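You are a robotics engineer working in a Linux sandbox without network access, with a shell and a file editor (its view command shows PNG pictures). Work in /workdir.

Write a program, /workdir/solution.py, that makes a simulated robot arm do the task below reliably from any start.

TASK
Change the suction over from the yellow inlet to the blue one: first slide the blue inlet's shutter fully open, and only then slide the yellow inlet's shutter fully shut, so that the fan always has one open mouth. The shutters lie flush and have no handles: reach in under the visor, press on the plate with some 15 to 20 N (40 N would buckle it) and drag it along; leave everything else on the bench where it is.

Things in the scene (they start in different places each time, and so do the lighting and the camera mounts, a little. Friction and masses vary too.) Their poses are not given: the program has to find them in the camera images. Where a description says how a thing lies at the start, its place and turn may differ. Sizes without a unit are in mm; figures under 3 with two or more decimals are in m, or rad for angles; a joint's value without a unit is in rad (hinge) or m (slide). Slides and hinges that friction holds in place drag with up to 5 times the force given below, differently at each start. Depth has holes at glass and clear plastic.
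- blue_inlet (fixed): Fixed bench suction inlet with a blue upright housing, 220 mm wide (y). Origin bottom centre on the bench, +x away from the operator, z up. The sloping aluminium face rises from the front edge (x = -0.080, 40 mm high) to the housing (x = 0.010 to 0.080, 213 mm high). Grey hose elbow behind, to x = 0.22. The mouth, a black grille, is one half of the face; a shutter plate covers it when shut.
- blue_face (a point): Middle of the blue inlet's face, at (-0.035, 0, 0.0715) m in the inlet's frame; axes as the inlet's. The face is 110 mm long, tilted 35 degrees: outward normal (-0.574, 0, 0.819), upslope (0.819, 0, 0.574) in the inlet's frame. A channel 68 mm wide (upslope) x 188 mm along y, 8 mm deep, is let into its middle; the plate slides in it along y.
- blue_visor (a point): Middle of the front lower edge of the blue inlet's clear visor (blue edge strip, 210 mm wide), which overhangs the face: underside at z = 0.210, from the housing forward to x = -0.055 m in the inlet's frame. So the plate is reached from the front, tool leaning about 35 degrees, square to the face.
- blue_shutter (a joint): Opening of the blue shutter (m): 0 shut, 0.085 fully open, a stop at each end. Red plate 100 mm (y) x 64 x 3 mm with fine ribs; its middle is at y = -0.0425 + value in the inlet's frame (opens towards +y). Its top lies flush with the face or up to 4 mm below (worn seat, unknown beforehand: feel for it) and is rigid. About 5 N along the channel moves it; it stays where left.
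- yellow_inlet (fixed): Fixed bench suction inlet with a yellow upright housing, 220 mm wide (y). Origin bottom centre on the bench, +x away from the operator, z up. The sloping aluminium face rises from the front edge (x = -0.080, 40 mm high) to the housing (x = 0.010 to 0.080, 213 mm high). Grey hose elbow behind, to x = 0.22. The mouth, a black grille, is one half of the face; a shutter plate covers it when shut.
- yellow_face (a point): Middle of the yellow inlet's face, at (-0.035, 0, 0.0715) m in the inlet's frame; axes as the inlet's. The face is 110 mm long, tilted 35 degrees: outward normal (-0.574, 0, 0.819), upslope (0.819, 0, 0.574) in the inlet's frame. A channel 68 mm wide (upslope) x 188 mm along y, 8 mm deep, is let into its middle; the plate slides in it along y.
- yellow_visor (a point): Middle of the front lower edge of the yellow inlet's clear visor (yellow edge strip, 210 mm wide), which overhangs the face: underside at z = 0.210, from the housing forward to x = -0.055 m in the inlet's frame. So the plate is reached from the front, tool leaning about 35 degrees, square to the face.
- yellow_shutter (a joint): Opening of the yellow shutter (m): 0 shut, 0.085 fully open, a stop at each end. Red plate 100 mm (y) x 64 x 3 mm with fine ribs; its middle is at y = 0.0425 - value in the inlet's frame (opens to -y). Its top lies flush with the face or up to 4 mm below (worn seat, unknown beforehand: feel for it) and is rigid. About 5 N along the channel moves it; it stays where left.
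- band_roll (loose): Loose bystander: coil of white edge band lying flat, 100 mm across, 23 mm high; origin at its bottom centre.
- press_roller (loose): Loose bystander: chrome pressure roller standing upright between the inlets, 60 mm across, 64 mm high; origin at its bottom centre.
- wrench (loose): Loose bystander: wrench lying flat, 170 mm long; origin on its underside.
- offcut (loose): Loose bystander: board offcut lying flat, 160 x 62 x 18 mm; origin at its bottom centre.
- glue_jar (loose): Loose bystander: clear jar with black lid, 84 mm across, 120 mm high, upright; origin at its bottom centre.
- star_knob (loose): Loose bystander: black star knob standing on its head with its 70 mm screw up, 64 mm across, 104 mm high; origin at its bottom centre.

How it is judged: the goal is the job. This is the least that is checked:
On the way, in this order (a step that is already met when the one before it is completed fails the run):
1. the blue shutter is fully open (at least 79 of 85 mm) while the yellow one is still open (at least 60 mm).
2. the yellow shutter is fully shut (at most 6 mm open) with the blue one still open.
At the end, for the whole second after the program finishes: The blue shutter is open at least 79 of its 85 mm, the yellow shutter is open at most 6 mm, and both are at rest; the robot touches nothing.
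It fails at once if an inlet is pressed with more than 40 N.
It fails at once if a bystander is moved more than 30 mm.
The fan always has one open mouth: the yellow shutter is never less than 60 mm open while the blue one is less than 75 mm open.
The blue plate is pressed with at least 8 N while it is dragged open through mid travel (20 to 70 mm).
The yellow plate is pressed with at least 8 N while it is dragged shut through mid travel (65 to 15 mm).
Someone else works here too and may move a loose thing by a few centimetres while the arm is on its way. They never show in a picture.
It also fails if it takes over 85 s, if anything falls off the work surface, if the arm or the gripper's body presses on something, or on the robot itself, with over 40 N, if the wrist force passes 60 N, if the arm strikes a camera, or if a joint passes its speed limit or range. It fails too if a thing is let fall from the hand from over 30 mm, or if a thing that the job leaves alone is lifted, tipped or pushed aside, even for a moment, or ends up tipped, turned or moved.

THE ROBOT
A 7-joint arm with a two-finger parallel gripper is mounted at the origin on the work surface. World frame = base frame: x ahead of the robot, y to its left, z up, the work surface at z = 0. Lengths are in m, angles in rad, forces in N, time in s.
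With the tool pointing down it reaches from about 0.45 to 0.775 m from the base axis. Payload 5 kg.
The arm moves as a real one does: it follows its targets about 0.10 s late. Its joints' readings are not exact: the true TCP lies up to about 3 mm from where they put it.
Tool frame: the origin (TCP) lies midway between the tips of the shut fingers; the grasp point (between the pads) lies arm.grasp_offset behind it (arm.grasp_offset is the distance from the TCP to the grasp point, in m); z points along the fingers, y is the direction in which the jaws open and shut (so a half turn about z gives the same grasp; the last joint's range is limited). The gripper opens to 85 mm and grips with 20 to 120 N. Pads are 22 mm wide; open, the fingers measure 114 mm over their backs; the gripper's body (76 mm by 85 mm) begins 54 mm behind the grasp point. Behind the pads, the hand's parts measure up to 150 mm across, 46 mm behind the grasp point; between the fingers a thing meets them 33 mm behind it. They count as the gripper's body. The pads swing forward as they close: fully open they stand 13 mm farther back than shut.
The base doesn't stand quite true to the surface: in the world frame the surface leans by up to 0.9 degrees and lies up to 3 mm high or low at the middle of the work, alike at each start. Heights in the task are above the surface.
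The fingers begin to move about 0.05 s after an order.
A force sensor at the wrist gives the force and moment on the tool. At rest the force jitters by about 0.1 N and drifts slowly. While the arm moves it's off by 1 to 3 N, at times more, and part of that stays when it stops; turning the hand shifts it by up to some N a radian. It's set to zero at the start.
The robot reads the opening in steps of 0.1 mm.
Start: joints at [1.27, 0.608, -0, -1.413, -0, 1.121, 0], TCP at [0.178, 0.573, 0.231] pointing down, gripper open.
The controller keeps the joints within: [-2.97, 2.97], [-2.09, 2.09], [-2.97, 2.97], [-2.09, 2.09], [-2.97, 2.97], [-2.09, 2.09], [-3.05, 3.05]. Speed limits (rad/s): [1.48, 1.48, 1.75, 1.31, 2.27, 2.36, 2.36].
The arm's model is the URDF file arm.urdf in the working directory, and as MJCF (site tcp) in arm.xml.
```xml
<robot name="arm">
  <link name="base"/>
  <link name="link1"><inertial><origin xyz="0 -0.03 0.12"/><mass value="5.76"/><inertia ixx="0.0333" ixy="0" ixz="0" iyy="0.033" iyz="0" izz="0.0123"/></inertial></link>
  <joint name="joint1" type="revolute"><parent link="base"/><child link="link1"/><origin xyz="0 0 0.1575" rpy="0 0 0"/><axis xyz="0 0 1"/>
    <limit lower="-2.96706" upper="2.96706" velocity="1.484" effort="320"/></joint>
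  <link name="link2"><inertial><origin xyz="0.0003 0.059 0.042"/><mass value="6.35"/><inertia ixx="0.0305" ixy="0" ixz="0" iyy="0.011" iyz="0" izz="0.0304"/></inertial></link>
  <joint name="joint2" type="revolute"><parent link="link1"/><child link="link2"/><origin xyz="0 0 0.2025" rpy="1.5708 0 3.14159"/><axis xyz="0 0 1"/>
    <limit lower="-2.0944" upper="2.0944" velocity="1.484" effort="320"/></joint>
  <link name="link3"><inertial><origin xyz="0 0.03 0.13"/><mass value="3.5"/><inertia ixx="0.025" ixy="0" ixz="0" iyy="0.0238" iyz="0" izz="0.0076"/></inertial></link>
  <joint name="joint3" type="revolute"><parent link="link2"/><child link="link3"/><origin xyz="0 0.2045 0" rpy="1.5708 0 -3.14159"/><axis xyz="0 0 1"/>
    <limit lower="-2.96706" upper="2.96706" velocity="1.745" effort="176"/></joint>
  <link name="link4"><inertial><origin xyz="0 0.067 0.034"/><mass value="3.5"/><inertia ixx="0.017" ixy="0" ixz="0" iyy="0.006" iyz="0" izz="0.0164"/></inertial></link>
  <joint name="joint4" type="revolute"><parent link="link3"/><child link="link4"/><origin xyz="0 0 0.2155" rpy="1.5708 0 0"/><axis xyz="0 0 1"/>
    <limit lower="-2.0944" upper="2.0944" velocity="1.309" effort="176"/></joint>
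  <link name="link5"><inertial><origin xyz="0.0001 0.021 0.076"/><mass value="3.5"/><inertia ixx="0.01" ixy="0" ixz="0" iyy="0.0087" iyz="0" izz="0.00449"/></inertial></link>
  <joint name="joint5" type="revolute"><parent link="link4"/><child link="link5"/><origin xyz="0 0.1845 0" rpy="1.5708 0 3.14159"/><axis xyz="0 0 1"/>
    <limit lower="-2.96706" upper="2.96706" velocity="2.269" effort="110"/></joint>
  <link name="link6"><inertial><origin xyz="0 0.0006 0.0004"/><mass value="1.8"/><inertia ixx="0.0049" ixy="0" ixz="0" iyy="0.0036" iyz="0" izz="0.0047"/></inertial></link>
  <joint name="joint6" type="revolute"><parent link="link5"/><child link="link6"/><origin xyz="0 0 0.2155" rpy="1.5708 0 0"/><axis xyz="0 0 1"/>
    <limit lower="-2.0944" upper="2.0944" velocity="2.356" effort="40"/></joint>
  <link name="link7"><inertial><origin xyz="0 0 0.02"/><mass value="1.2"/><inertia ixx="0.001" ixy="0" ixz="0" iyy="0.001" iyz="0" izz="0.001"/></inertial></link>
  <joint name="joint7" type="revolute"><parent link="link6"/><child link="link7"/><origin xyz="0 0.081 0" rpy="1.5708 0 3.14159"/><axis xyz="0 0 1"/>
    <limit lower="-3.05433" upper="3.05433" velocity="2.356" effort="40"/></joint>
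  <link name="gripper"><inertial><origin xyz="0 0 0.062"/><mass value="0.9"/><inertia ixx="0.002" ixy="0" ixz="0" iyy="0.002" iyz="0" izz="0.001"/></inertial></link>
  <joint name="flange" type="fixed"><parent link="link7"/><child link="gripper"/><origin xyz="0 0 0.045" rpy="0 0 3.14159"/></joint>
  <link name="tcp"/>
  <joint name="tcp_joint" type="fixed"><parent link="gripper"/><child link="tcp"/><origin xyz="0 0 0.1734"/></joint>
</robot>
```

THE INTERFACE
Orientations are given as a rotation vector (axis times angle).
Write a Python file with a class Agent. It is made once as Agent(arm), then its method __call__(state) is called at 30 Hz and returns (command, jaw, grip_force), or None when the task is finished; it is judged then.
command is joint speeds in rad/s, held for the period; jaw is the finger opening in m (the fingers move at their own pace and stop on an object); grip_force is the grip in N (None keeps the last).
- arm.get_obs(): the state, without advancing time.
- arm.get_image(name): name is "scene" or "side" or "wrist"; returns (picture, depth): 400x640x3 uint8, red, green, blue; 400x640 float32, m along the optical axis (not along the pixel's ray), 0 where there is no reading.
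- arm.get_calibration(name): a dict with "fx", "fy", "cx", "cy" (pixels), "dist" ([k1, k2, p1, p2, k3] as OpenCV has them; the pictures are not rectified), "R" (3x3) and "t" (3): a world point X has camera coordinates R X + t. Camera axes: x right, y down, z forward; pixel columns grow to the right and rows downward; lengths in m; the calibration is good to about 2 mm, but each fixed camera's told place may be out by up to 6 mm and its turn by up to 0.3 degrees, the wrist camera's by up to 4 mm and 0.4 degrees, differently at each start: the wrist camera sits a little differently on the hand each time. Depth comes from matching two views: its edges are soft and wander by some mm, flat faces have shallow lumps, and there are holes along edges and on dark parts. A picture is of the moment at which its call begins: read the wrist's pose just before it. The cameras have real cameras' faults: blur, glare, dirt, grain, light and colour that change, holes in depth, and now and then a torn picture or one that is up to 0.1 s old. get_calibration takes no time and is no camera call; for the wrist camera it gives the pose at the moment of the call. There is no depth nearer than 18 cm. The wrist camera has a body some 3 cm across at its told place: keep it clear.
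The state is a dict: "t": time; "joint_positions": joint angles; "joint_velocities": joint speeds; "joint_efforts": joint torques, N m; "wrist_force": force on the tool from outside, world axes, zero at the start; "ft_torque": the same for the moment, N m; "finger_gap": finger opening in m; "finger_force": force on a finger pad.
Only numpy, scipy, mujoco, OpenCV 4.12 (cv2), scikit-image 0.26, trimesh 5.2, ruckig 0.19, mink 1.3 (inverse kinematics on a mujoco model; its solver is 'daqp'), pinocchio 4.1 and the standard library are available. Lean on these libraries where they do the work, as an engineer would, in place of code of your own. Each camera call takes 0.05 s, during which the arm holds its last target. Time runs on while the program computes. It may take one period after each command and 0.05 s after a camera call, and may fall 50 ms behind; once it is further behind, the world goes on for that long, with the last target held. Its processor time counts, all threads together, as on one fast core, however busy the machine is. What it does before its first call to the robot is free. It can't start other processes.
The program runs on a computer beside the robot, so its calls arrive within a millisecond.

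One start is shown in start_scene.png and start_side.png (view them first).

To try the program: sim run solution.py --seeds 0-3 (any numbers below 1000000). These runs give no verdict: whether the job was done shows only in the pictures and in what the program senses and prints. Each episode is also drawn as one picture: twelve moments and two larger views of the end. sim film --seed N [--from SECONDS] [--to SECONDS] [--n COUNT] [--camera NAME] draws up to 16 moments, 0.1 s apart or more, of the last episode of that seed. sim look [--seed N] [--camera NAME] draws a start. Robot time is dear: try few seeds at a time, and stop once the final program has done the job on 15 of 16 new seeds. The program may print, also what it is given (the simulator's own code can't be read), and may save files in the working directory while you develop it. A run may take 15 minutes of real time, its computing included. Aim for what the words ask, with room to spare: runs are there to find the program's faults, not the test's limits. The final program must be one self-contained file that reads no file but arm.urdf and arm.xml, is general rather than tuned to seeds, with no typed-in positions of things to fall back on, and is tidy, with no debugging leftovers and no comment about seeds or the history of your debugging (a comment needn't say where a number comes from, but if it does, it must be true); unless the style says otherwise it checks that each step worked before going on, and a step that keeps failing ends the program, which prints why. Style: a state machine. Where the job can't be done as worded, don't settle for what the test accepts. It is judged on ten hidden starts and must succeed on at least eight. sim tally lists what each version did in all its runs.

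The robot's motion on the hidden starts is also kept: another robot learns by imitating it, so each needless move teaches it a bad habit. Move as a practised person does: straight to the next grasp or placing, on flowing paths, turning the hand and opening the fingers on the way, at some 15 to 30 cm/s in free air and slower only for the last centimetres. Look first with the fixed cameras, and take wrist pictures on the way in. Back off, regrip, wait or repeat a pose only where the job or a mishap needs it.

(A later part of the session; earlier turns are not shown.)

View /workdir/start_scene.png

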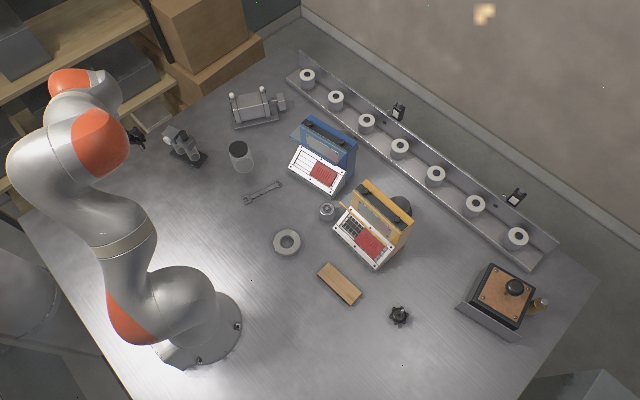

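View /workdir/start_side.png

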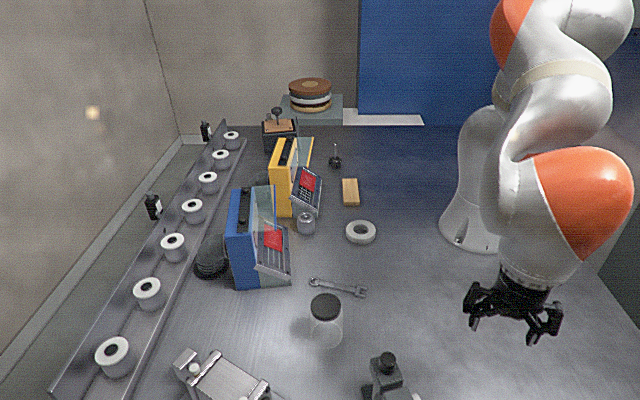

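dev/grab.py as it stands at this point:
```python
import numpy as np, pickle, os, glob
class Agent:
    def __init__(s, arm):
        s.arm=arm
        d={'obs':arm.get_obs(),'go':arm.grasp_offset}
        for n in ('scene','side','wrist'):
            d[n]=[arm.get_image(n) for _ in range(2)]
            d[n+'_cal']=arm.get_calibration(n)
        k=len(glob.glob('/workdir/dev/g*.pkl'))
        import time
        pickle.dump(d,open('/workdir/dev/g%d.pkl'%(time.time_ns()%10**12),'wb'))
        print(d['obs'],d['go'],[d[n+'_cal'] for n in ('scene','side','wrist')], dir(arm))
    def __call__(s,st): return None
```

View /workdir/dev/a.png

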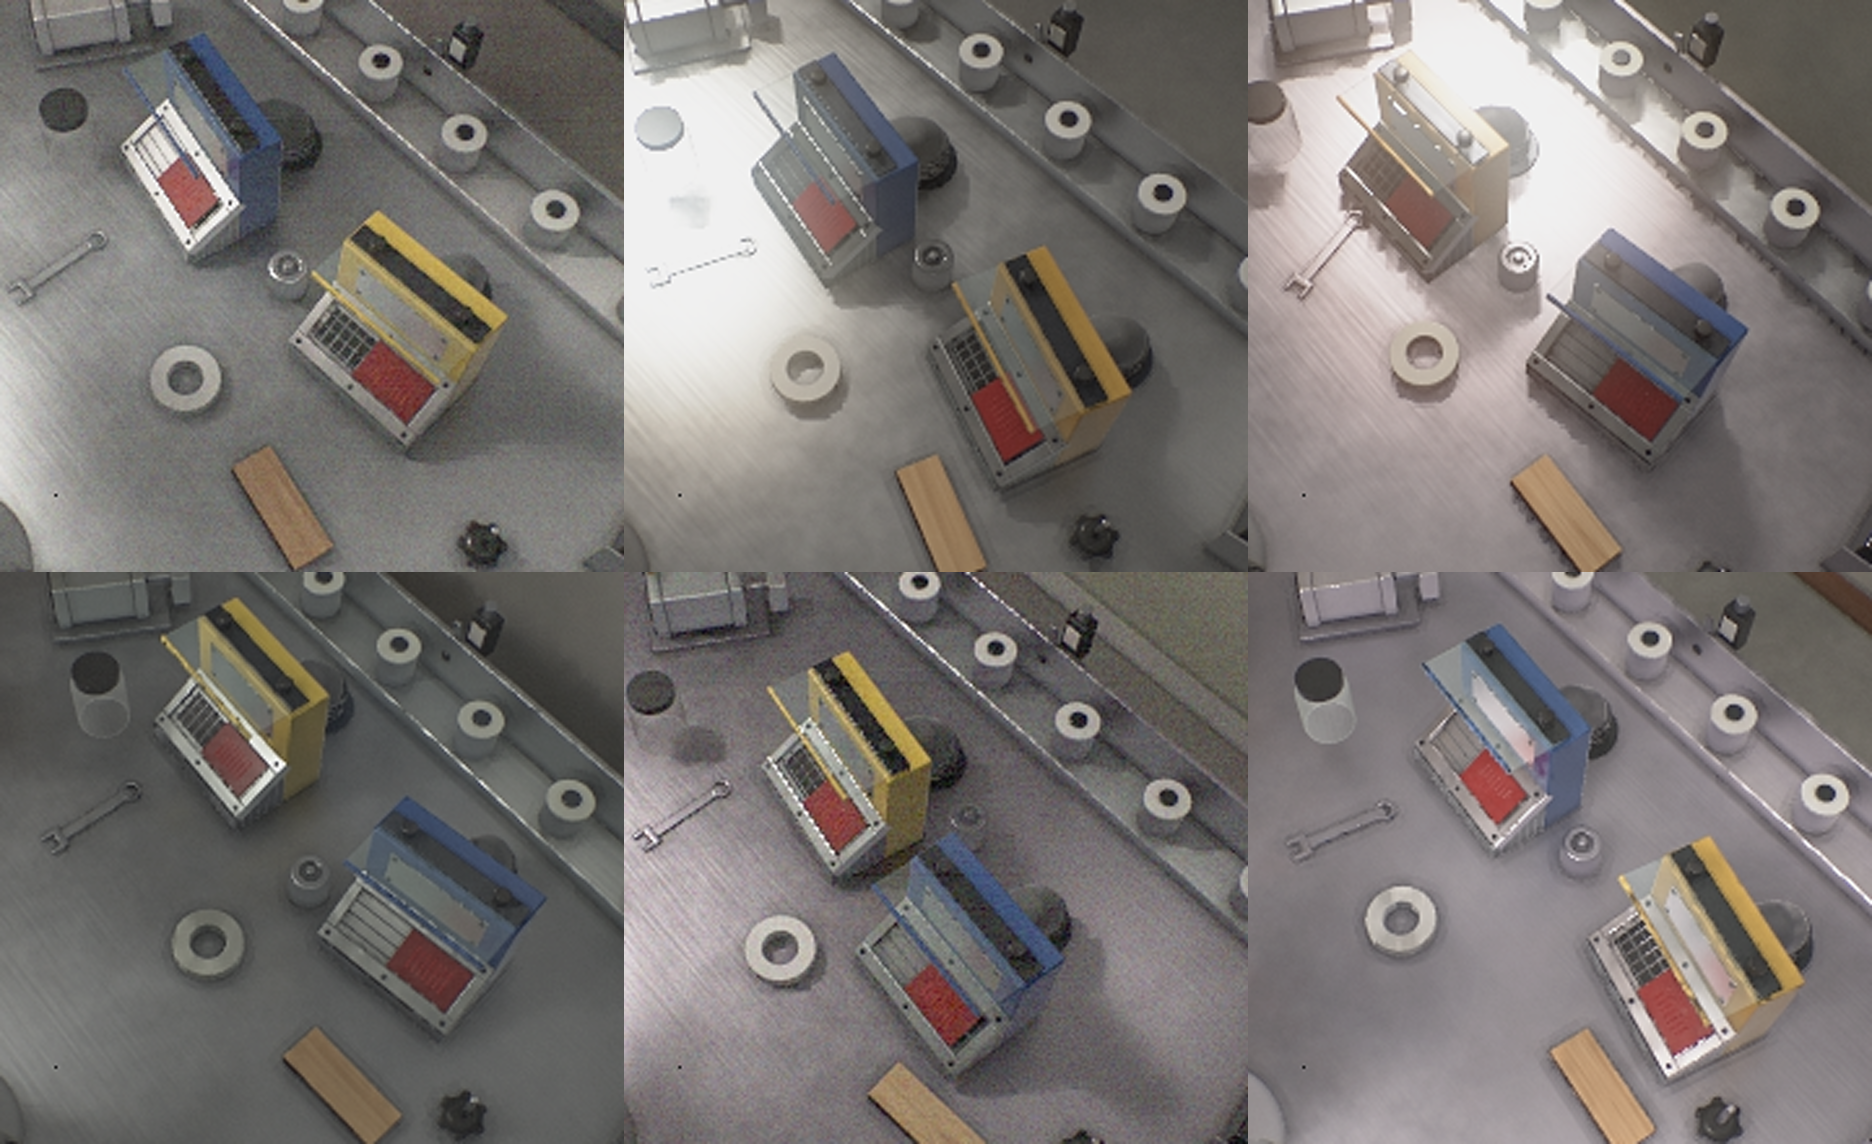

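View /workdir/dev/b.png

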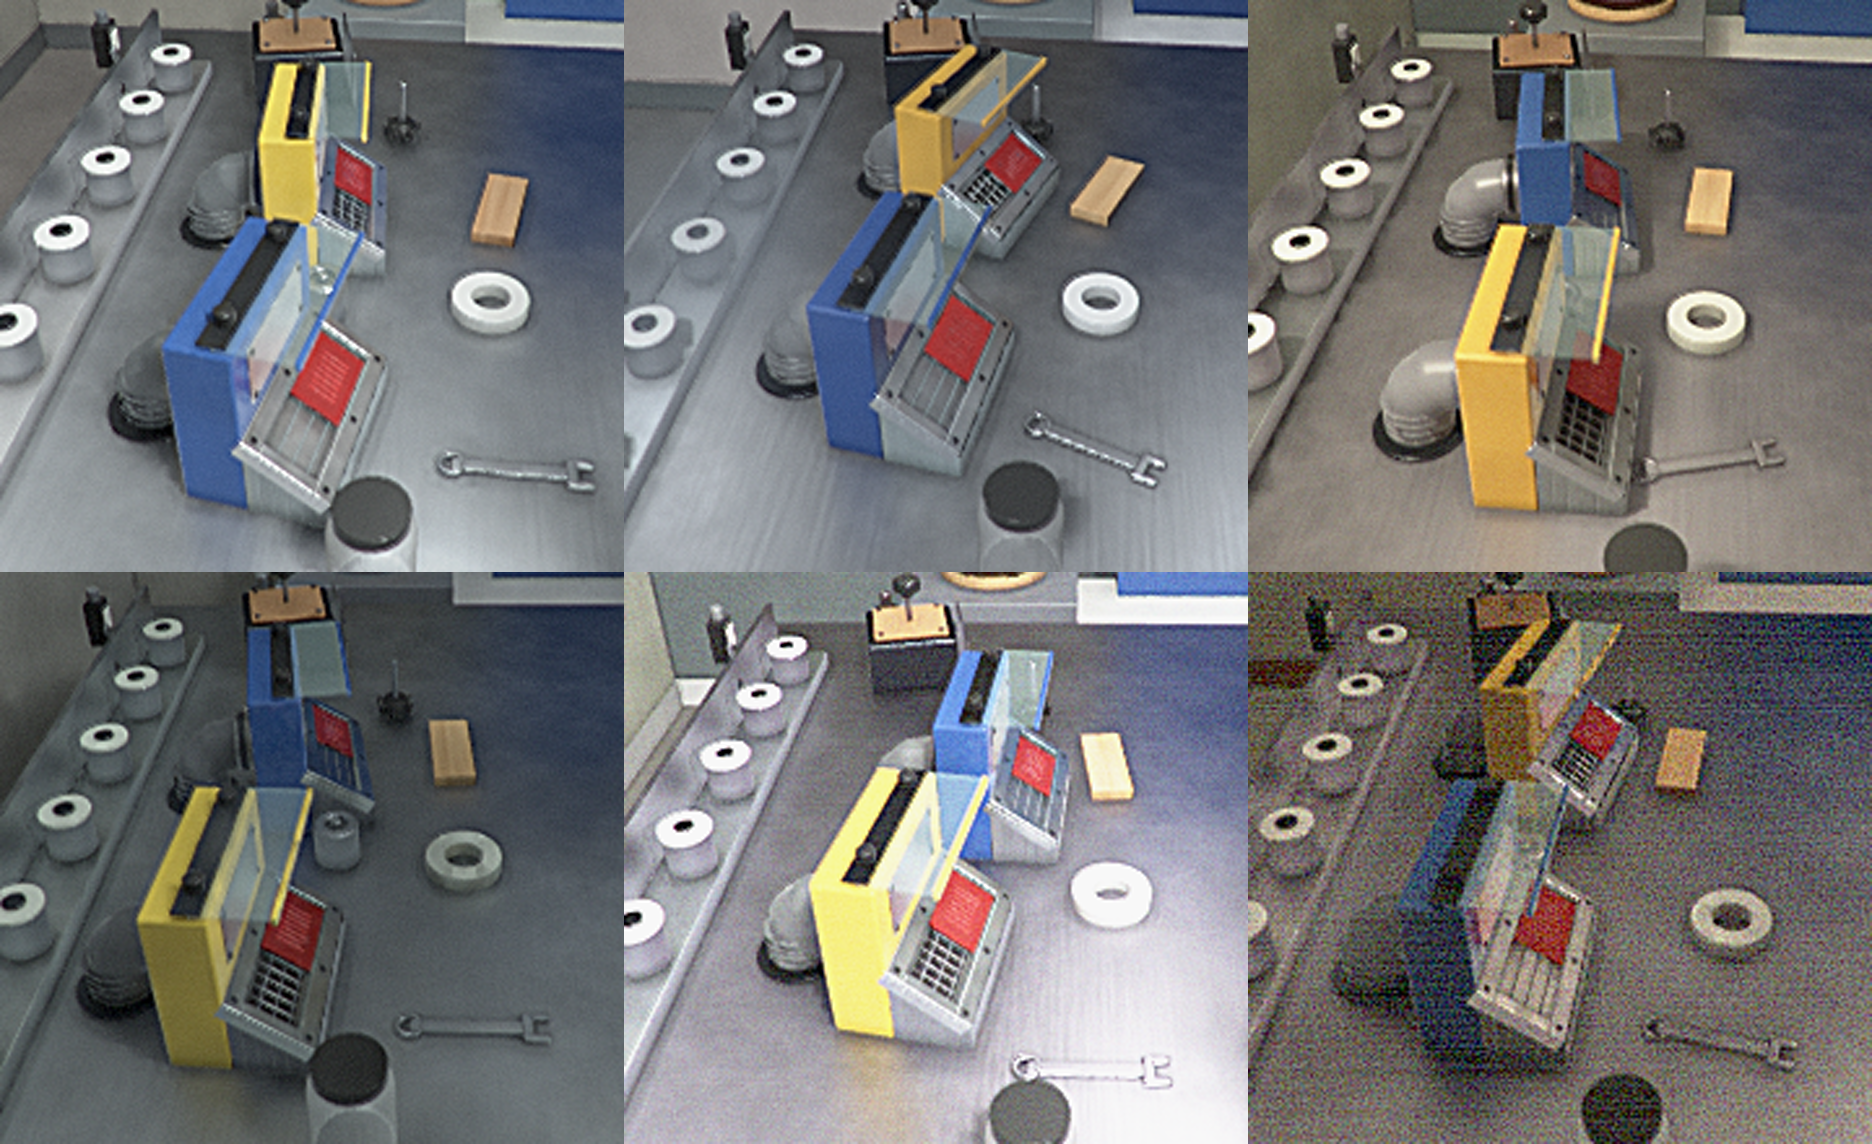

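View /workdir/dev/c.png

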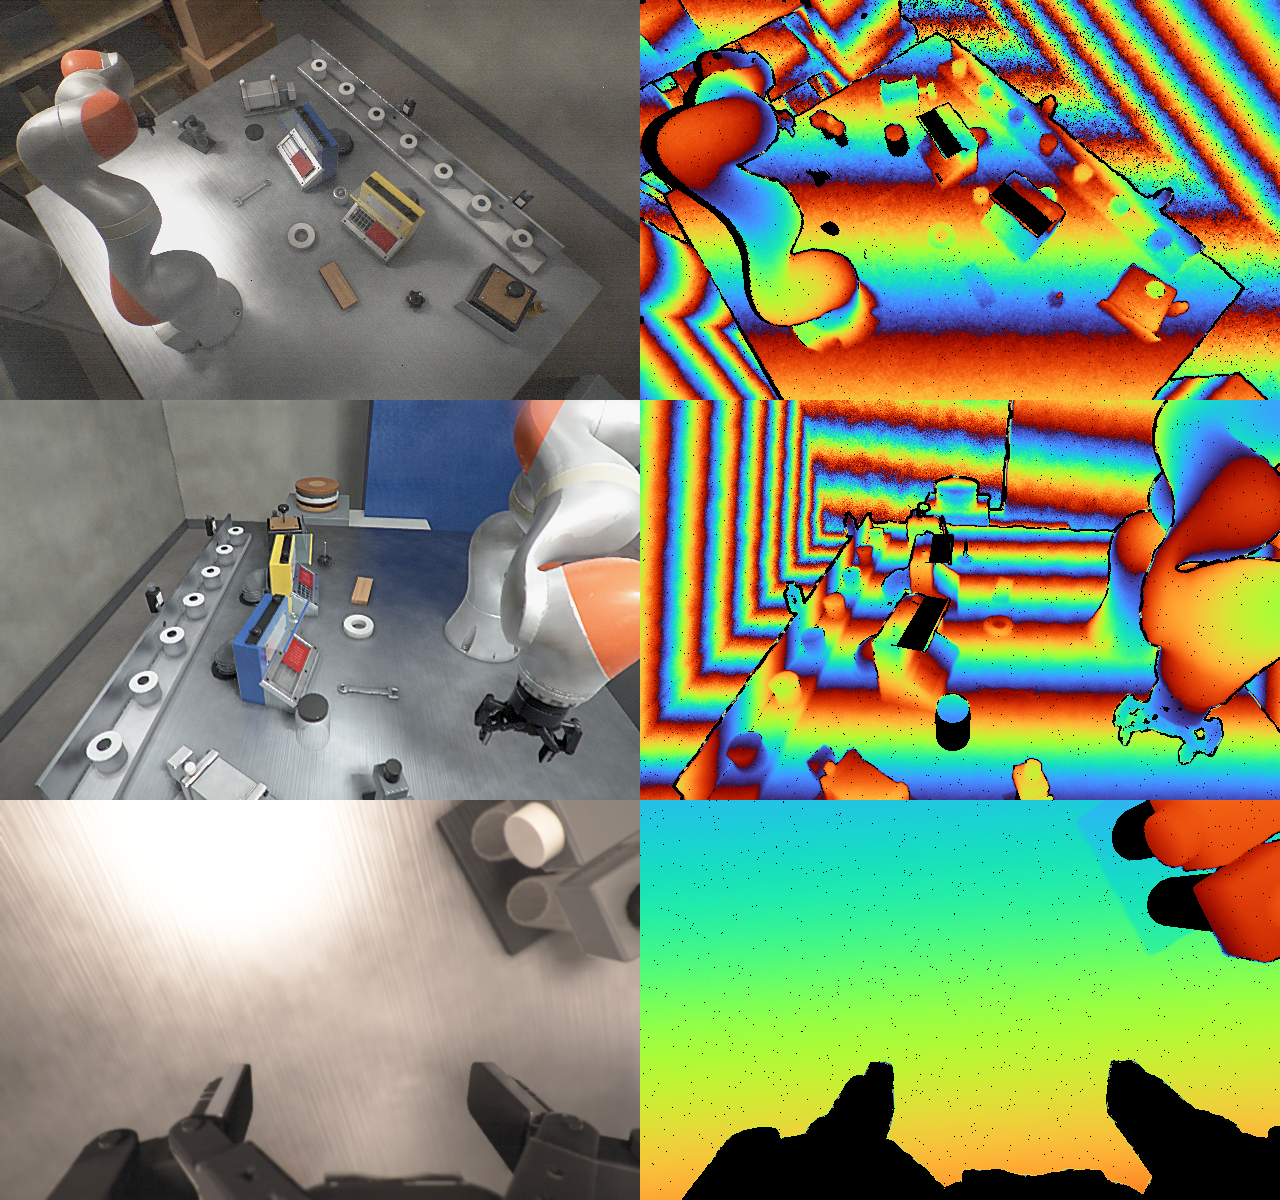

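```bash
cd /workdir; cat > dev/w.py <<'E'
import pickle,glob,cv2,numpy as np,mujoco
np.set_printoptions(precision=4,suppress=True)
fs=sorted(glob.glob('dev/g*.pkl'))
m=mujoco.MjModel.from_xml_path('arm.xml');D=mujoco.MjData(m)
d=pickle.load(open(fs[0],'rb'))
D.qpos[:]=d['obs']['joint_positions'];mujoco.mj_forward(m,D)
p=D.site_xpos[0];R=D.site_xmat[0].reshape(3,3);print(p,R)
c=d['wrist_cal'];print(R.T@(-c['R'].T@c['t']-p),'\n',R.T@c['R'].T)
for n in ('scene','side'):
    c=d[n+'_cal'];print(-c['R'].T@c['t'])
def cloud(im,dp,c):
    K=np.array([[c['fx'],0,c['cx']],[0,c['fy'],c['cy']],[0,0,1]])
    u,v=np.meshgrid(np.arange(640.),np.arange(400.))
    xy=cv2.undistortPoints(np.stack([u,v],-1).reshape(-1,1,2),K,c['dist']).reshape(-1,2)
    P=np.c_[xy,np.ones(len(xy))]*dp.reshape(-1,1)
    return (P-c['t'])@c['R'],im.reshape(-1,3),dp.ravel()>0
out=[]
for f in fs:
    d=pickle.load(open(f,'rb'))
    I=np.zeros((600,600,3),np.uint8);H=I.copy()
    Ps=[];Cs=[]
    for n in ('scene','side'):
        P,C,ok=cloud(*d[n][0],d[n+'_cal']);Ps.append(P[ok]);Cs.append(C[ok])
    P=np.vstack(Ps);C=np.vstack(Cs);k=(P[:,2]<.3)&(P[:,2]>-.05);P=P[k];C=C[k];o=np.argsort(P[:,2]);P=P[o];C=C[o]
    r=((1.1-P[:,0])*500).astype(int);cc=((.6-P[:,1])*500).astype(int);k=(r>0)&(r<599)&(cc>0)&(cc<599)
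    for a in (0,1):
      for b in (0,1): I[r[k]+a,cc[k]+b]=C[k]
    for x in range(0,600,50): I[x,::4]=255;I[::4,x]=255
    out.append(I)
cv2.imwrite('dev/a.png',np.vstack([np.hstack(out[:3]),np.hstack(out[3:6])])[...,::-1])
E
python3 dev/w.py; python3 -c "import matplotlib"
```

View /workdir/dev/a.png

```text
[0.1778 0.573  0.2313] [[ 0.2963  0.9551 -0.    ]
 [ 0.9551 -0.2963 -0.    ]
 [-0.     -0.     -1.    ]]
[ 0.0688 -0.014  -0.1428] 
 [[ 0.0012 -0.9637 -0.2669]
 [ 1.      0.0014 -0.0005]
 [ 0.0009 -0.2669  0.9637]]
[ 0.1421 -0.466   1.3455]
[0.4949 0.9544 0.8177]
Traceback (most recent call last):
  File "<string>", line 1, in <module>
    import matplotlib
ModuleNotFoundError: No module named 'matplotlib'
```

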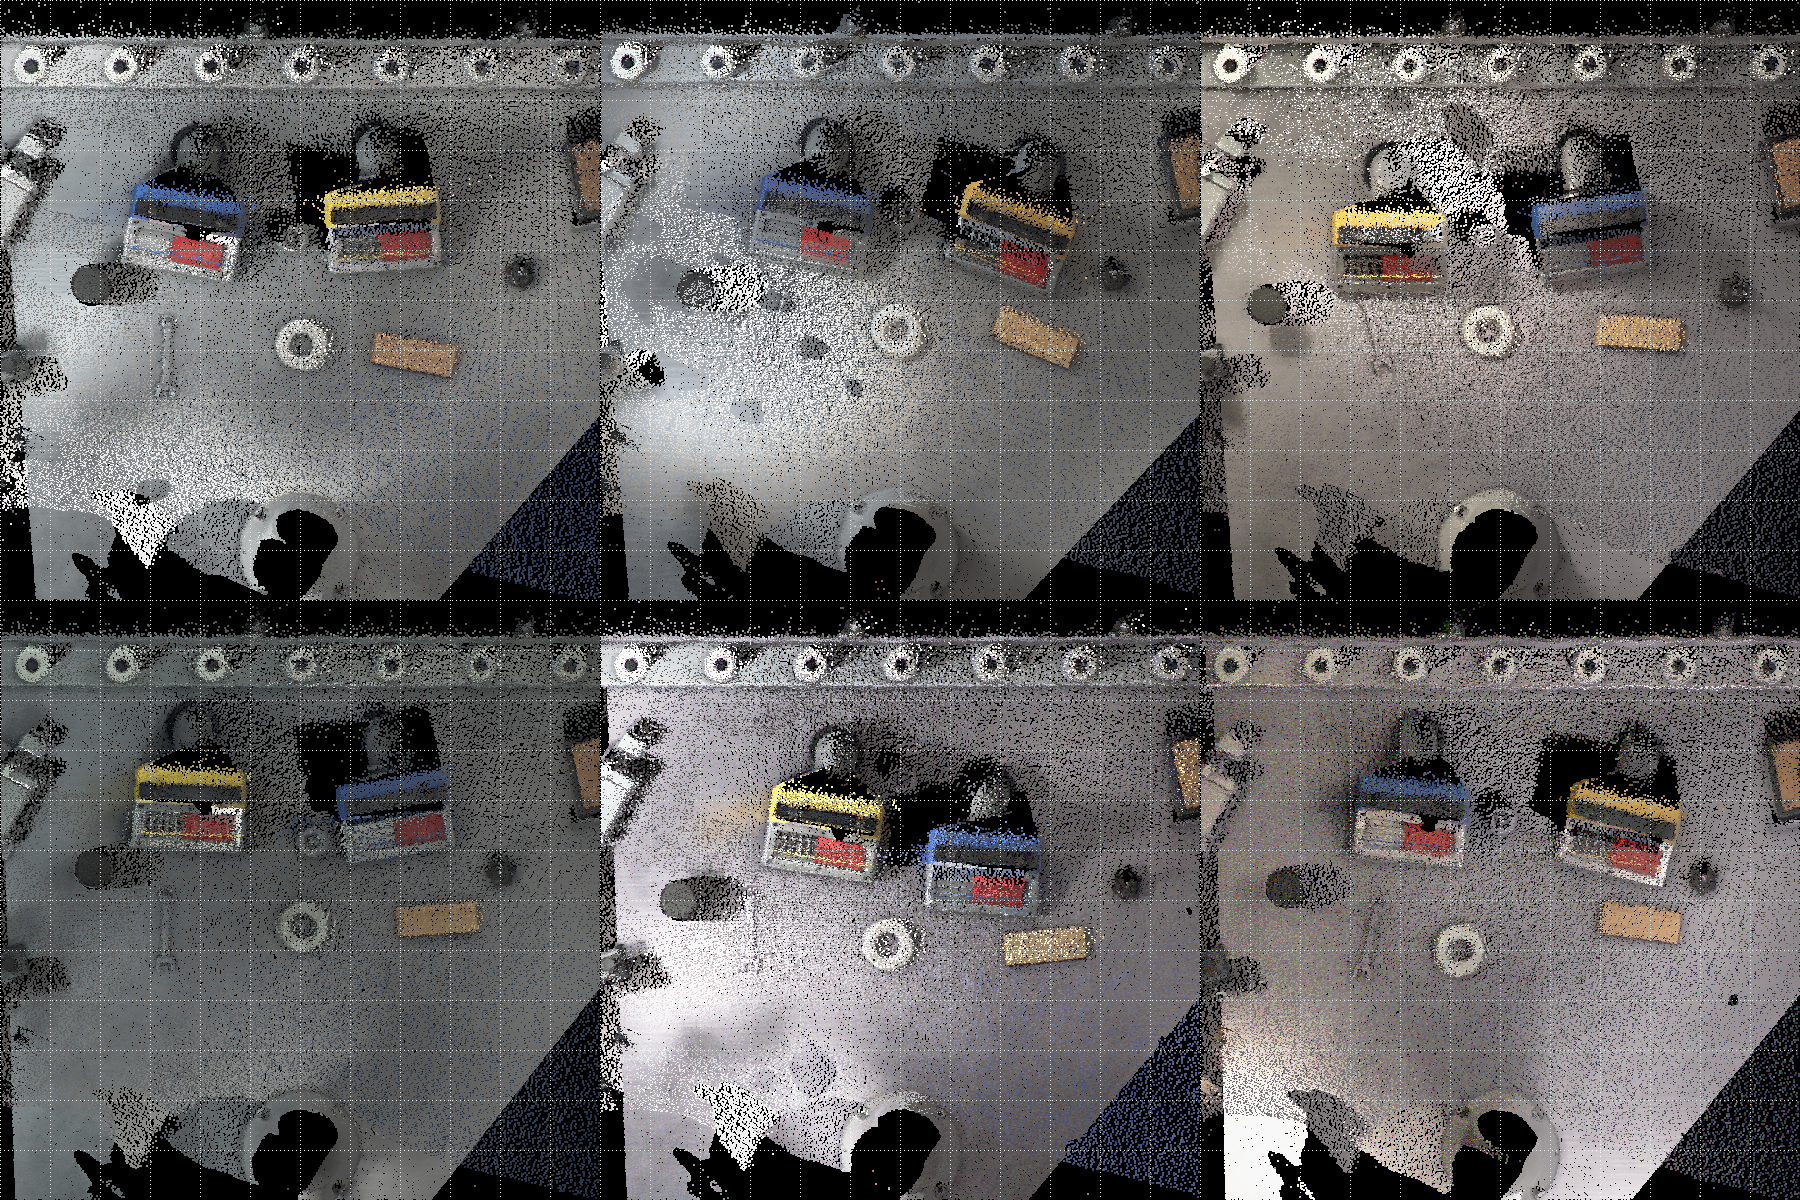

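```bash
cd /workdir; sed -i '/print(/d' dev/grab.py; sim run dev/grab.py --seeds 6-17 | tail -1
cat > dev/p.py <<'E'
import pickle,glob,cv2,numpy as np,time
from scipy.optimize import least_squares
from scipy.spatial.transform import Rotation as Rot
np.set_printoptions(precision=4,suppress=True,linewidth=150)
def cloud(im,dp,c,step=1):
    K=np.array([[c['fx'],0,c['cx']],[0,c['fy'],c['cy']],[0,0,1]])
    v,u=np.nonzero(dp[::step,::step]>0);v=v*step;u=u*step
    xy=cv2.undistortPoints(np.stack([u,v],-1).astype(float).reshape(-1,1,2),K,c['dist']).reshape(-1,2)
    P=np.c_[xy,np.ones(len(xy))]*dp[v,u][:,None]
    return (P-c['t'])@c['R'],cv2.blur(im,(3,3))[v,u].astype(float)
PROF=np.array([[-.08,-.05],[-.08,.04],[.01,.103],[.01,.213],[.08,.213],[.08,-.05]])
def sdf(L):
    p=L[:,[0,2]];a=PROF;e=np.roll(PROF,-1,0)-a
    w=p[:,None]-a;t=np.clip((w*e).sum(2)/(e*e).sum(1),0,1)
    d=np.linalg.norm(w-t[...,None]*e,axis=2).min(1)
    top=np.where(p[:,0]<.01,.04+(p[:,0]+.08)*.7,.213)
    d=np.where((abs(p[:,0])<.08)&(p[:,1]<top),-d,d)
    dy=abs(L[:,1])-.11
    return np.minimum(np.maximum(d,dy),0)+np.hypot(np.maximum(d,0),np.maximum(dy,0))
def loc(P,x):
    c,s=np.cos(x[2]),np.sin(x[2]);return (P-[x[0],x[1],0])@np.array([[c,-s,0],[s,c,0],[0,0,1]])
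if __name__=='__main__':
  outs=[]
  for f in sorted(glob.glob('dev/g*.pkl')):
    d=pickle.load(open(f,'rb'));V=[]
    for n in ('scene','side'):
        P,C=cloud(*d[n][0],d[n+'_cal'])
        k=(P[:,0]>.25)&(P[:,0]<.9)&(abs(P[:,1])<.55)&(P[:,2]<.26)&(P[:,2]>-.04);P=P[k];C=C[k]
        Q=P[::7];w=np.zeros(3)
        for tol in (.025,.01,.005,.004):
            A=np.c_[Q[:,:2]-[.6,0],np.ones(len(Q))];k=abs(Q[:,2]-A@w)<tol;w=np.linalg.lstsq(A[k],Q[k,2],rcond=None)[0]
        P[:,2]-=(P[:,:2]-[.6,0])@w[:2]+w[2];V.append((P,C));print(n,w,end=' ')
    print()
    P=np.vstack([v[0] for v in V]);C=np.vstack([v[1] for v in V])
    ch=(C[:,2]-C[:,0])/(C[:,2]+C[:,0]+20)
    for name,sg in (('blue',1),('yellow',-1)):
        k=(sg*ch>.17)&(P[:,2]>.15)&(P[:,2]<.23);c=np.median(P[k],0)
        Q=P[k];Q=Q[np.linalg.norm(Q[:,:2]-c[:2],axis=1)<.2]
        top=P[(P[:,2]>.19)&(P[:,2]<.23)];
        for _ in range(3):
            T=top[np.linalg.norm(top[:,:2]-c[:2],axis=1)<.14];c=np.r_[(np.percentile(T[:,:2],3,0)+np.percentile(T[:,:2],97,0))/2,0]
        a=np.linalg.eigh(np.cov(T[:,:2].T))[1][:,0];a*=np.sign(a[0]);x=np.r_[c[:2]-.045*a,np.arctan2(a[1],a[0])];x0=x.copy()
        res=[]
        for PP in (P,V[0][0],V[1][0]):
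            xx=x.copy()
            for tol in (.025,.012):
                L=loc(PP,xx);k=(abs(L[:,0])<.11)&(abs(L[:,1])<.14)&(L[:,2]>.025);Q=PP[k];Q=Q[abs(sdf(L[k]))<tol][::2]
                xx=least_squares(lambda x:sdf(loc(Q,x)),xx,loss='cauchy',f_scale=.003).x
            if PP is P:x=xx
            res.append(xx)
        c,s=np.cos(x[2]),np.sin(x[2]);Rz=np.array([[c,-s,0],[s,c,0],[0,0,1]])
        dist=[np.linalg.norm(np.r_[x[:2],0]+Rz@np.array([-.035-.574*.2994,y,.0715+.819*.2994])-[0,0,.36]) for y in (-.0425,.0425)]
        print('  ',name,x,'init',x0-x,'scene',res[1]-x,'side',res[2]-x,'wrist dist',np.array(dist))
        I=np.zeros((300,600,3),np.uint8)
        for (PP,CC),xx in zip(V,res[1:]):
            L=loc(PP,xx);k=(abs(L[:,0])<.14)&(abs(L[:,1])<.14)&(L[:,2]>-.01)&(L[:,2]<.25);L=L[k];CC=CC[k]
            kk=abs(L[:,1])<.09
            I[(270-L[kk,2]*1000).astype(int),(150+L[kk,0]*1000).astype(int)]=CC[kk]*.5+100
            kk=L[:,2]>.02
            I[(150-L[kk,0]*1000).astype(int),(450-L[kk,1]*1000).astype(int)]=CC[kk]*.5+100
        cv2.polylines(I,[np.int32(np.c_[150+PROF[:,0]*1000,270-PROF[:,1]*1000])],True,(0,255,0));cv2.rectangle(I,(340,70),(560,230),(0,255,0))
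        outs.append(I)
  cv2.imwrite('dev/a.png',np.vstack([np.hstack(outs[i:i+3]) for i in (0,3,6)])[...,::-1])
E
python3 dev/p.py
```

View /workdir/dev/a.png

```text
12 run
scene [-0.0141  0.0128  0.0041] side [-0.0148  0.0107 -0.0036] 
   blue [ 0.6382  0.2342 -0.1971] init [-0.0265  0.0015  0.0161] scene [ 0.0002 -0.0015 -0.0107] side [0.0002 0.0002 0.0029] wrist dist [0.4884 0.5466]
   yellow [ 0.6436 -0.1665  0.0476] init [-0.0335  0.0017  0.0162] scene [-0.0011  0.0002 -0.0097] side [ 0.0019 -0.0006  0.0209] wrist dist [0.4924 0.4572]
scene [-0.0084  0.014   0.0037] side [-0.0048  0.0107 -0.0003] 
   blue [ 0.652   0.1776 -0.212 ] init [-0.0295  0.003  -0.0079] scene [-0.0083 -0.0009  0.0116] side [ 0.002  -0.0002  0.0145] wrist dist [0.478  0.5304]
   yellow [ 0.6221 -0.2201 -0.3817] init [-0.0227  0.0028  0.0288] scene [-0.0042  0.0002 -0.0009] side [ 0.0045 -0.0021  0.0502] wrist dist [0.4548 0.4599]
scene [-0.0076  0.0087 -0.0017] side [-0.0092  0.0032  0.0075] 
   blue [ 0.6312 -0.1848  0.1191] init [-0.034  0.     0.029] scene [ 0.0026 -0.0008 -0.0229] side [-0.0029  0.0002 -0.0002] wrist dist [0.5008 0.4548]
   yellow [ 0.6016  0.2211 -0.0034] init [-0.0338  0.0001  0.0096] scene [ 0.0028  0.0009 -0.0281] side [-0.0004 -0.0001  0.0009] wrist dist [0.4356 0.4772]
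scene [-0.0082  0.0114  0.0024] side [-0.0123  0.0069 -0.0026] 
   blue [ 0.672  -0.1949  0.1455] init [-0.0325  0.0045  0.0218] scene [ 0.0016  0.0071 -0.0213] side [-0.0022 -0.0012  0.005 ] wrist dist [0.5453 0.498 ]
   yellow [ 0.6842  0.2206 -0.0545] init [-0.0318  0.0035  0.0049] scene [ 0.001   0.0046 -0.0053] side [-0.0004 -0.0005  0.    ] wrist dist [0.5135 0.5545]
scene [-0.0128  0.0072 -0.0002] side [-0.0091  0.0113 -0.0014] 
   blue [ 0.5572 -0.1672 -0.09  ] init [-0.0311  0.0025  0.0039] scene [-0.001   0.0018 -0.0009] side [ 0.001  -0.0006  0.0116] wrist dist [0.3987 0.3731]
   yellow [ 0.6357  0.1539 -0.1605] init [-0.0307  0.0035 -0.0083] scene [-0.0028  0.0023 -0.0013] side [ 0.001  -0.0008  0.0099] wrist dist [0.4509 0.4964]
scene [-0.0114  0.01    0.0028] side [-0.0123  0.011  -0.0045] 
   blue [ 0.6635  0.1769 -0.1007] init [-0.0322  0.0029 -0.0086] scene [-0.0055  0.0042 -0.0078] side [ 0.002  -0.0014  0.0198] wrist dist [0.4813 0.5224]
   yellow [ 0.6342 -0.239  -0.258 ] init [-0.0255  0.0028  0.037 ] scene [-0.0017  0.0025 -0.0082] side [ 0.0017 -0.0022  0.0258] wrist dist [0.4824 0.4701]
scene [-0.0076  0.0093  0.0055] side [-0.0061  0.0074  0.0019] 
   blue [ 0.5955  0.16   -0.0198] init [-0.0349  0.0018  0.0007] scene [ 0.0031  0.0021 -0.0307] side [-0.0011 -0.0003 -0.0005] wrist dist [0.4087 0.443 ]
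   yellow [ 0.6746 -0.2501 -0.1006] init [-0.0313  0.0034  0.0015] scene [ 0.0043  0.0039 -0.0376] side [-0.0023 -0.0011 -0.0005] wrist dist [0.5398 0.5105]
scene [-0.0054  0.0049  0.0038] side [-0.0116  0.0065  0.002 ] 
   blue [0.6173 0.2137 0.1777] init [-0.0303  0.0012  0.003 ] scene [ 0.0049  0.0011 -0.044 ] side [-0.0058 -0.0007 -0.0137] wrist dist [0.4446 0.4635]
   yellow [ 0.6997 -0.156  -0.0355] init [-0.0323  0.0017  0.0052] scene [ 0.0058  0.0019 -0.0351] side [-0.0056 -0.0002 -0.0117] wrist dist [0.5291 0.5076]
scene [-0.0086  0.0135  0.0085] side [-0.0136  0.0134 -0.0092] 
   blue [ 0.6927 -0.192  -0.0025] init [-0.036   0.003  -0.0063] scene [-0.0019  0.0014 -0.0031] side [ 0.0029 -0.0014  0.0311] wrist dist [0.5409 0.5102]
   yellow [0.6833 0.2065 0.1076] init [-0.0297  0.0011  0.0014] scene [-0.0014  0.0022 -0.0118] side [ 0.0012 -0.0006  0.0131] wrist dist [0.5045 0.5263]
scene [-0.0131  0.0104  0.001 ] side [-0.0105  0.0082  0.0033] 
   blue [ 0.6309 -0.0457  0.0146] init [-0.0335 -0.0073 -0.1206] scene [ 0.0019  0.0056 -0.0746] side [ 0.0028 -0.0301 -0.0546] wrist dist [0.4365 0.4256]
   yellow [0.682  0.1773 0.0533] init [-0.0328  0.0008 -0.0198] scene [-0.0016 -0.0019 -0.0241] side [ 0.0015 -0.      0.0172] wrist dist [0.4953 0.5189]
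scene [-0.0079  0.0109  0.0083] side [-0.0132  0.0126 -0.    ] 
   blue [ 0.6373  0.1858 -0.1357] init [-0.0275  0.0002  0.011 ] scene [ 0.0055 -0.0029 -0.0291] side [-0.0014  0.0013 -0.0122] wrist dist [0.4619 0.5092]
   yellow [ 0.656  -0.2268  0.147 ] init [-0.0313  0.0025 -0.0111] scene [ 0.0022 -0.002  -0.0166] side [-0.0031  0.0005 -0.0141] wrist dist [0.5485 0.4963]
scene [-0.0062  0.0084  0.003 ] side [-0.015   0.009  -0.0004] 
   blue [ 0.6042 -0.1551 -0.0597] init [-0.0343  0.0014 -0.0006] scene [ 0.0008  0.0018 -0.0186] side [-0.0006 -0.0015  0.009 ] wrist dist [0.4385 0.4149]
   yellow [ 0.6247  0.2228 -0.125 ] init [-0.0287  0.0034  0.0013] scene [ 0.0037  0.0026 -0.0333] side [-0.0004 -0.0004 -0.0007] wrist dist [0.4648 0.5166]
scene [-0.0043  0.0062  0.0011] side [-0.0101  0.0079  0.0072] 
   blue [ 0.5966 -0.1803 -0.0107] init [-0.0343 -0.0014 -0.0191] scene [ 0.0008 -0.0079 -0.025 ] side [-0.0003  0.0006  0.0085] wrist dist [0.4496 0.4154]
   yellow [ 0.6523  0.2366 -0.0994] init [-0.0287 -0.0028  0.0264] scene [ 0.0017 -0.009  -0.0074] side [-0.0009  0.0008 -0.0064] wrist dist [0.4936 0.5428]
scene [-0.0114  0.0083 -0.0006] side [-0.0109  0.0105  0.0016] 
   blue [ 0.5978  0.1891 -0.1256] init [-0.0298  0.0018  0.0013] scene [-0.0092  0.001   0.0151] side [ 0.0027 -0.0009  0.0211] wrist dist [0.4263 0.4758]
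   yellow [ 0.6412 -0.1943 -0.2767] init [-0.0308  0.0034  0.0002] scene [-0.0058  0.0009 -0.0007] side [ 0.0039 -0.0022  0.0428] wrist dist [0.4682 0.4661]
scene [-0.0093  0.0136 -0.0007] side [-0.0097  0.007   0.0009] 
   blue [ 0.676  -0.224   0.1281] init [-0.03    0.0069  0.0059] scene [-0.0019  0.0101 -0.0059] side [ 0.001  -0.001   0.0124] wrist dist [0.5606 0.5117]
   yellow [0.6345 0.1502 0.1065] init [-0.0305  0.0066 -0.0049] scene [-0.0021  0.0118 -0.015 ] side [ 0.0008 -0.0002  0.0048] wrist dist [0.4439 0.4593]
scene [-0.0101  0.0119 -0.0017] side [-0.0066  0.008   0.0051] 
   blue [ 0.6426 -0.2799 -0.0467] init [-0.0331  0.0042  0.0183] scene [-0.0013  0.0079 -0.0017] side [ 0.0011 -0.0008  0.0111] wrist dist [0.5367 0.4955]
   yellow [0.6    0.2121 0.2187] init [-0.0303  0.0036  0.0162] scene [-0.0013  0.0087 -0.0316] side [ 0.0003 -0.0005  0.0076] wrist dist [0.4284 0.4434]
scene [-0.0088  0.0123  0.0011] side [-0.0129  0.0081  0.    ] 
   blue [ 0.647   0.2657 -0.1872] init [-0.0282 -0.0013  0.0146] scene [ 0.0036 -0.002  -0.0351] side [-0.0012  0.0007 -0.0029] wrist dist [0.5106 0.5706]
   yellow [ 0.6617 -0.2281 -0.1729] init [-0.0312 -0.0006  0.0115] scene [ 0.0047 -0.0024 -0.0501] side [-0.0018  0.0007  0.0009] wrist dist [0.5097 0.4909]
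scene [-0.0085  0.0081  0.005 ] side [-0.009   0.0062  0.0085] 
   blue [ 0.6131  0.1653 -0.1244] init [-0.0302  0.0024  0.0043] scene [ 0.0028  0.0012 -0.0312] side [-0.0003 -0.0002  0.0032] wrist dist [0.4314 0.4763]
   yellow [ 0.6036 -0.1911  0.061 ] init [-0.0323  0.0016  0.0045] scene [ 0.0012  0.0003 -0.0099] side [-0.0016 -0.0002  0.0059] wrist dist [0.4714 0.4284]
```

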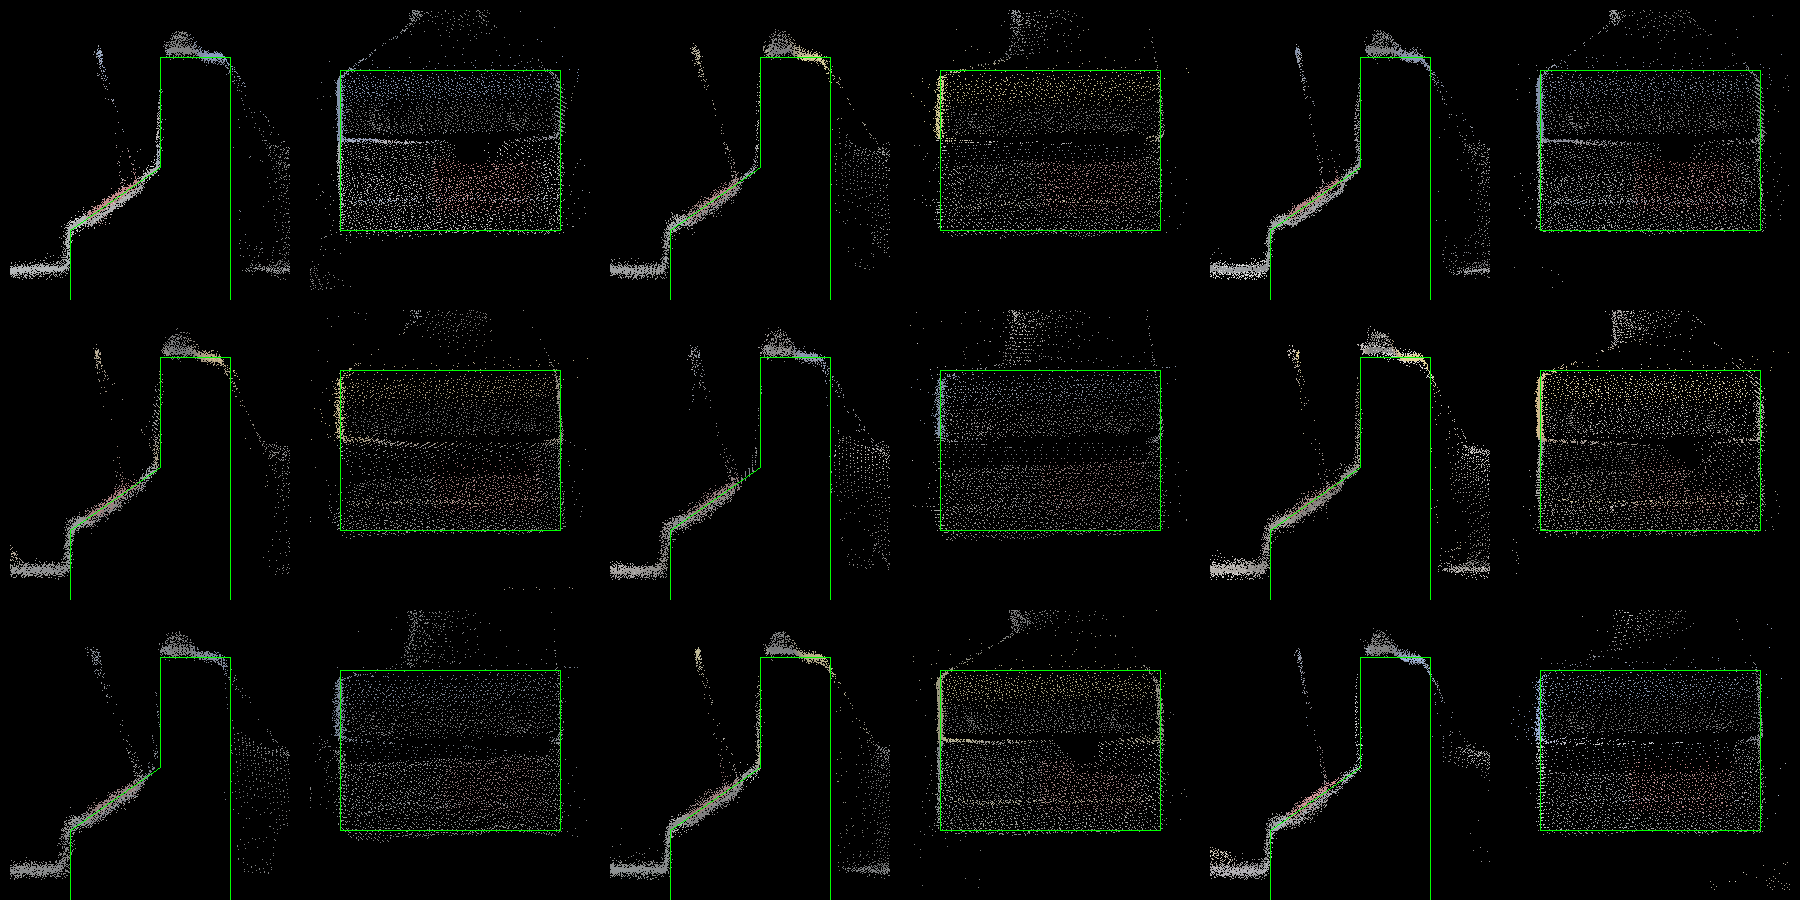

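```bash
cd /workdir; sed -e "s/^fs=.*/fs=sorted(glob.glob('dev\/g*.pkl'))[6:12]/" dev/v.py > dev/v2.py; python3 dev/v2.py
```

View /workdir/dev/a.png

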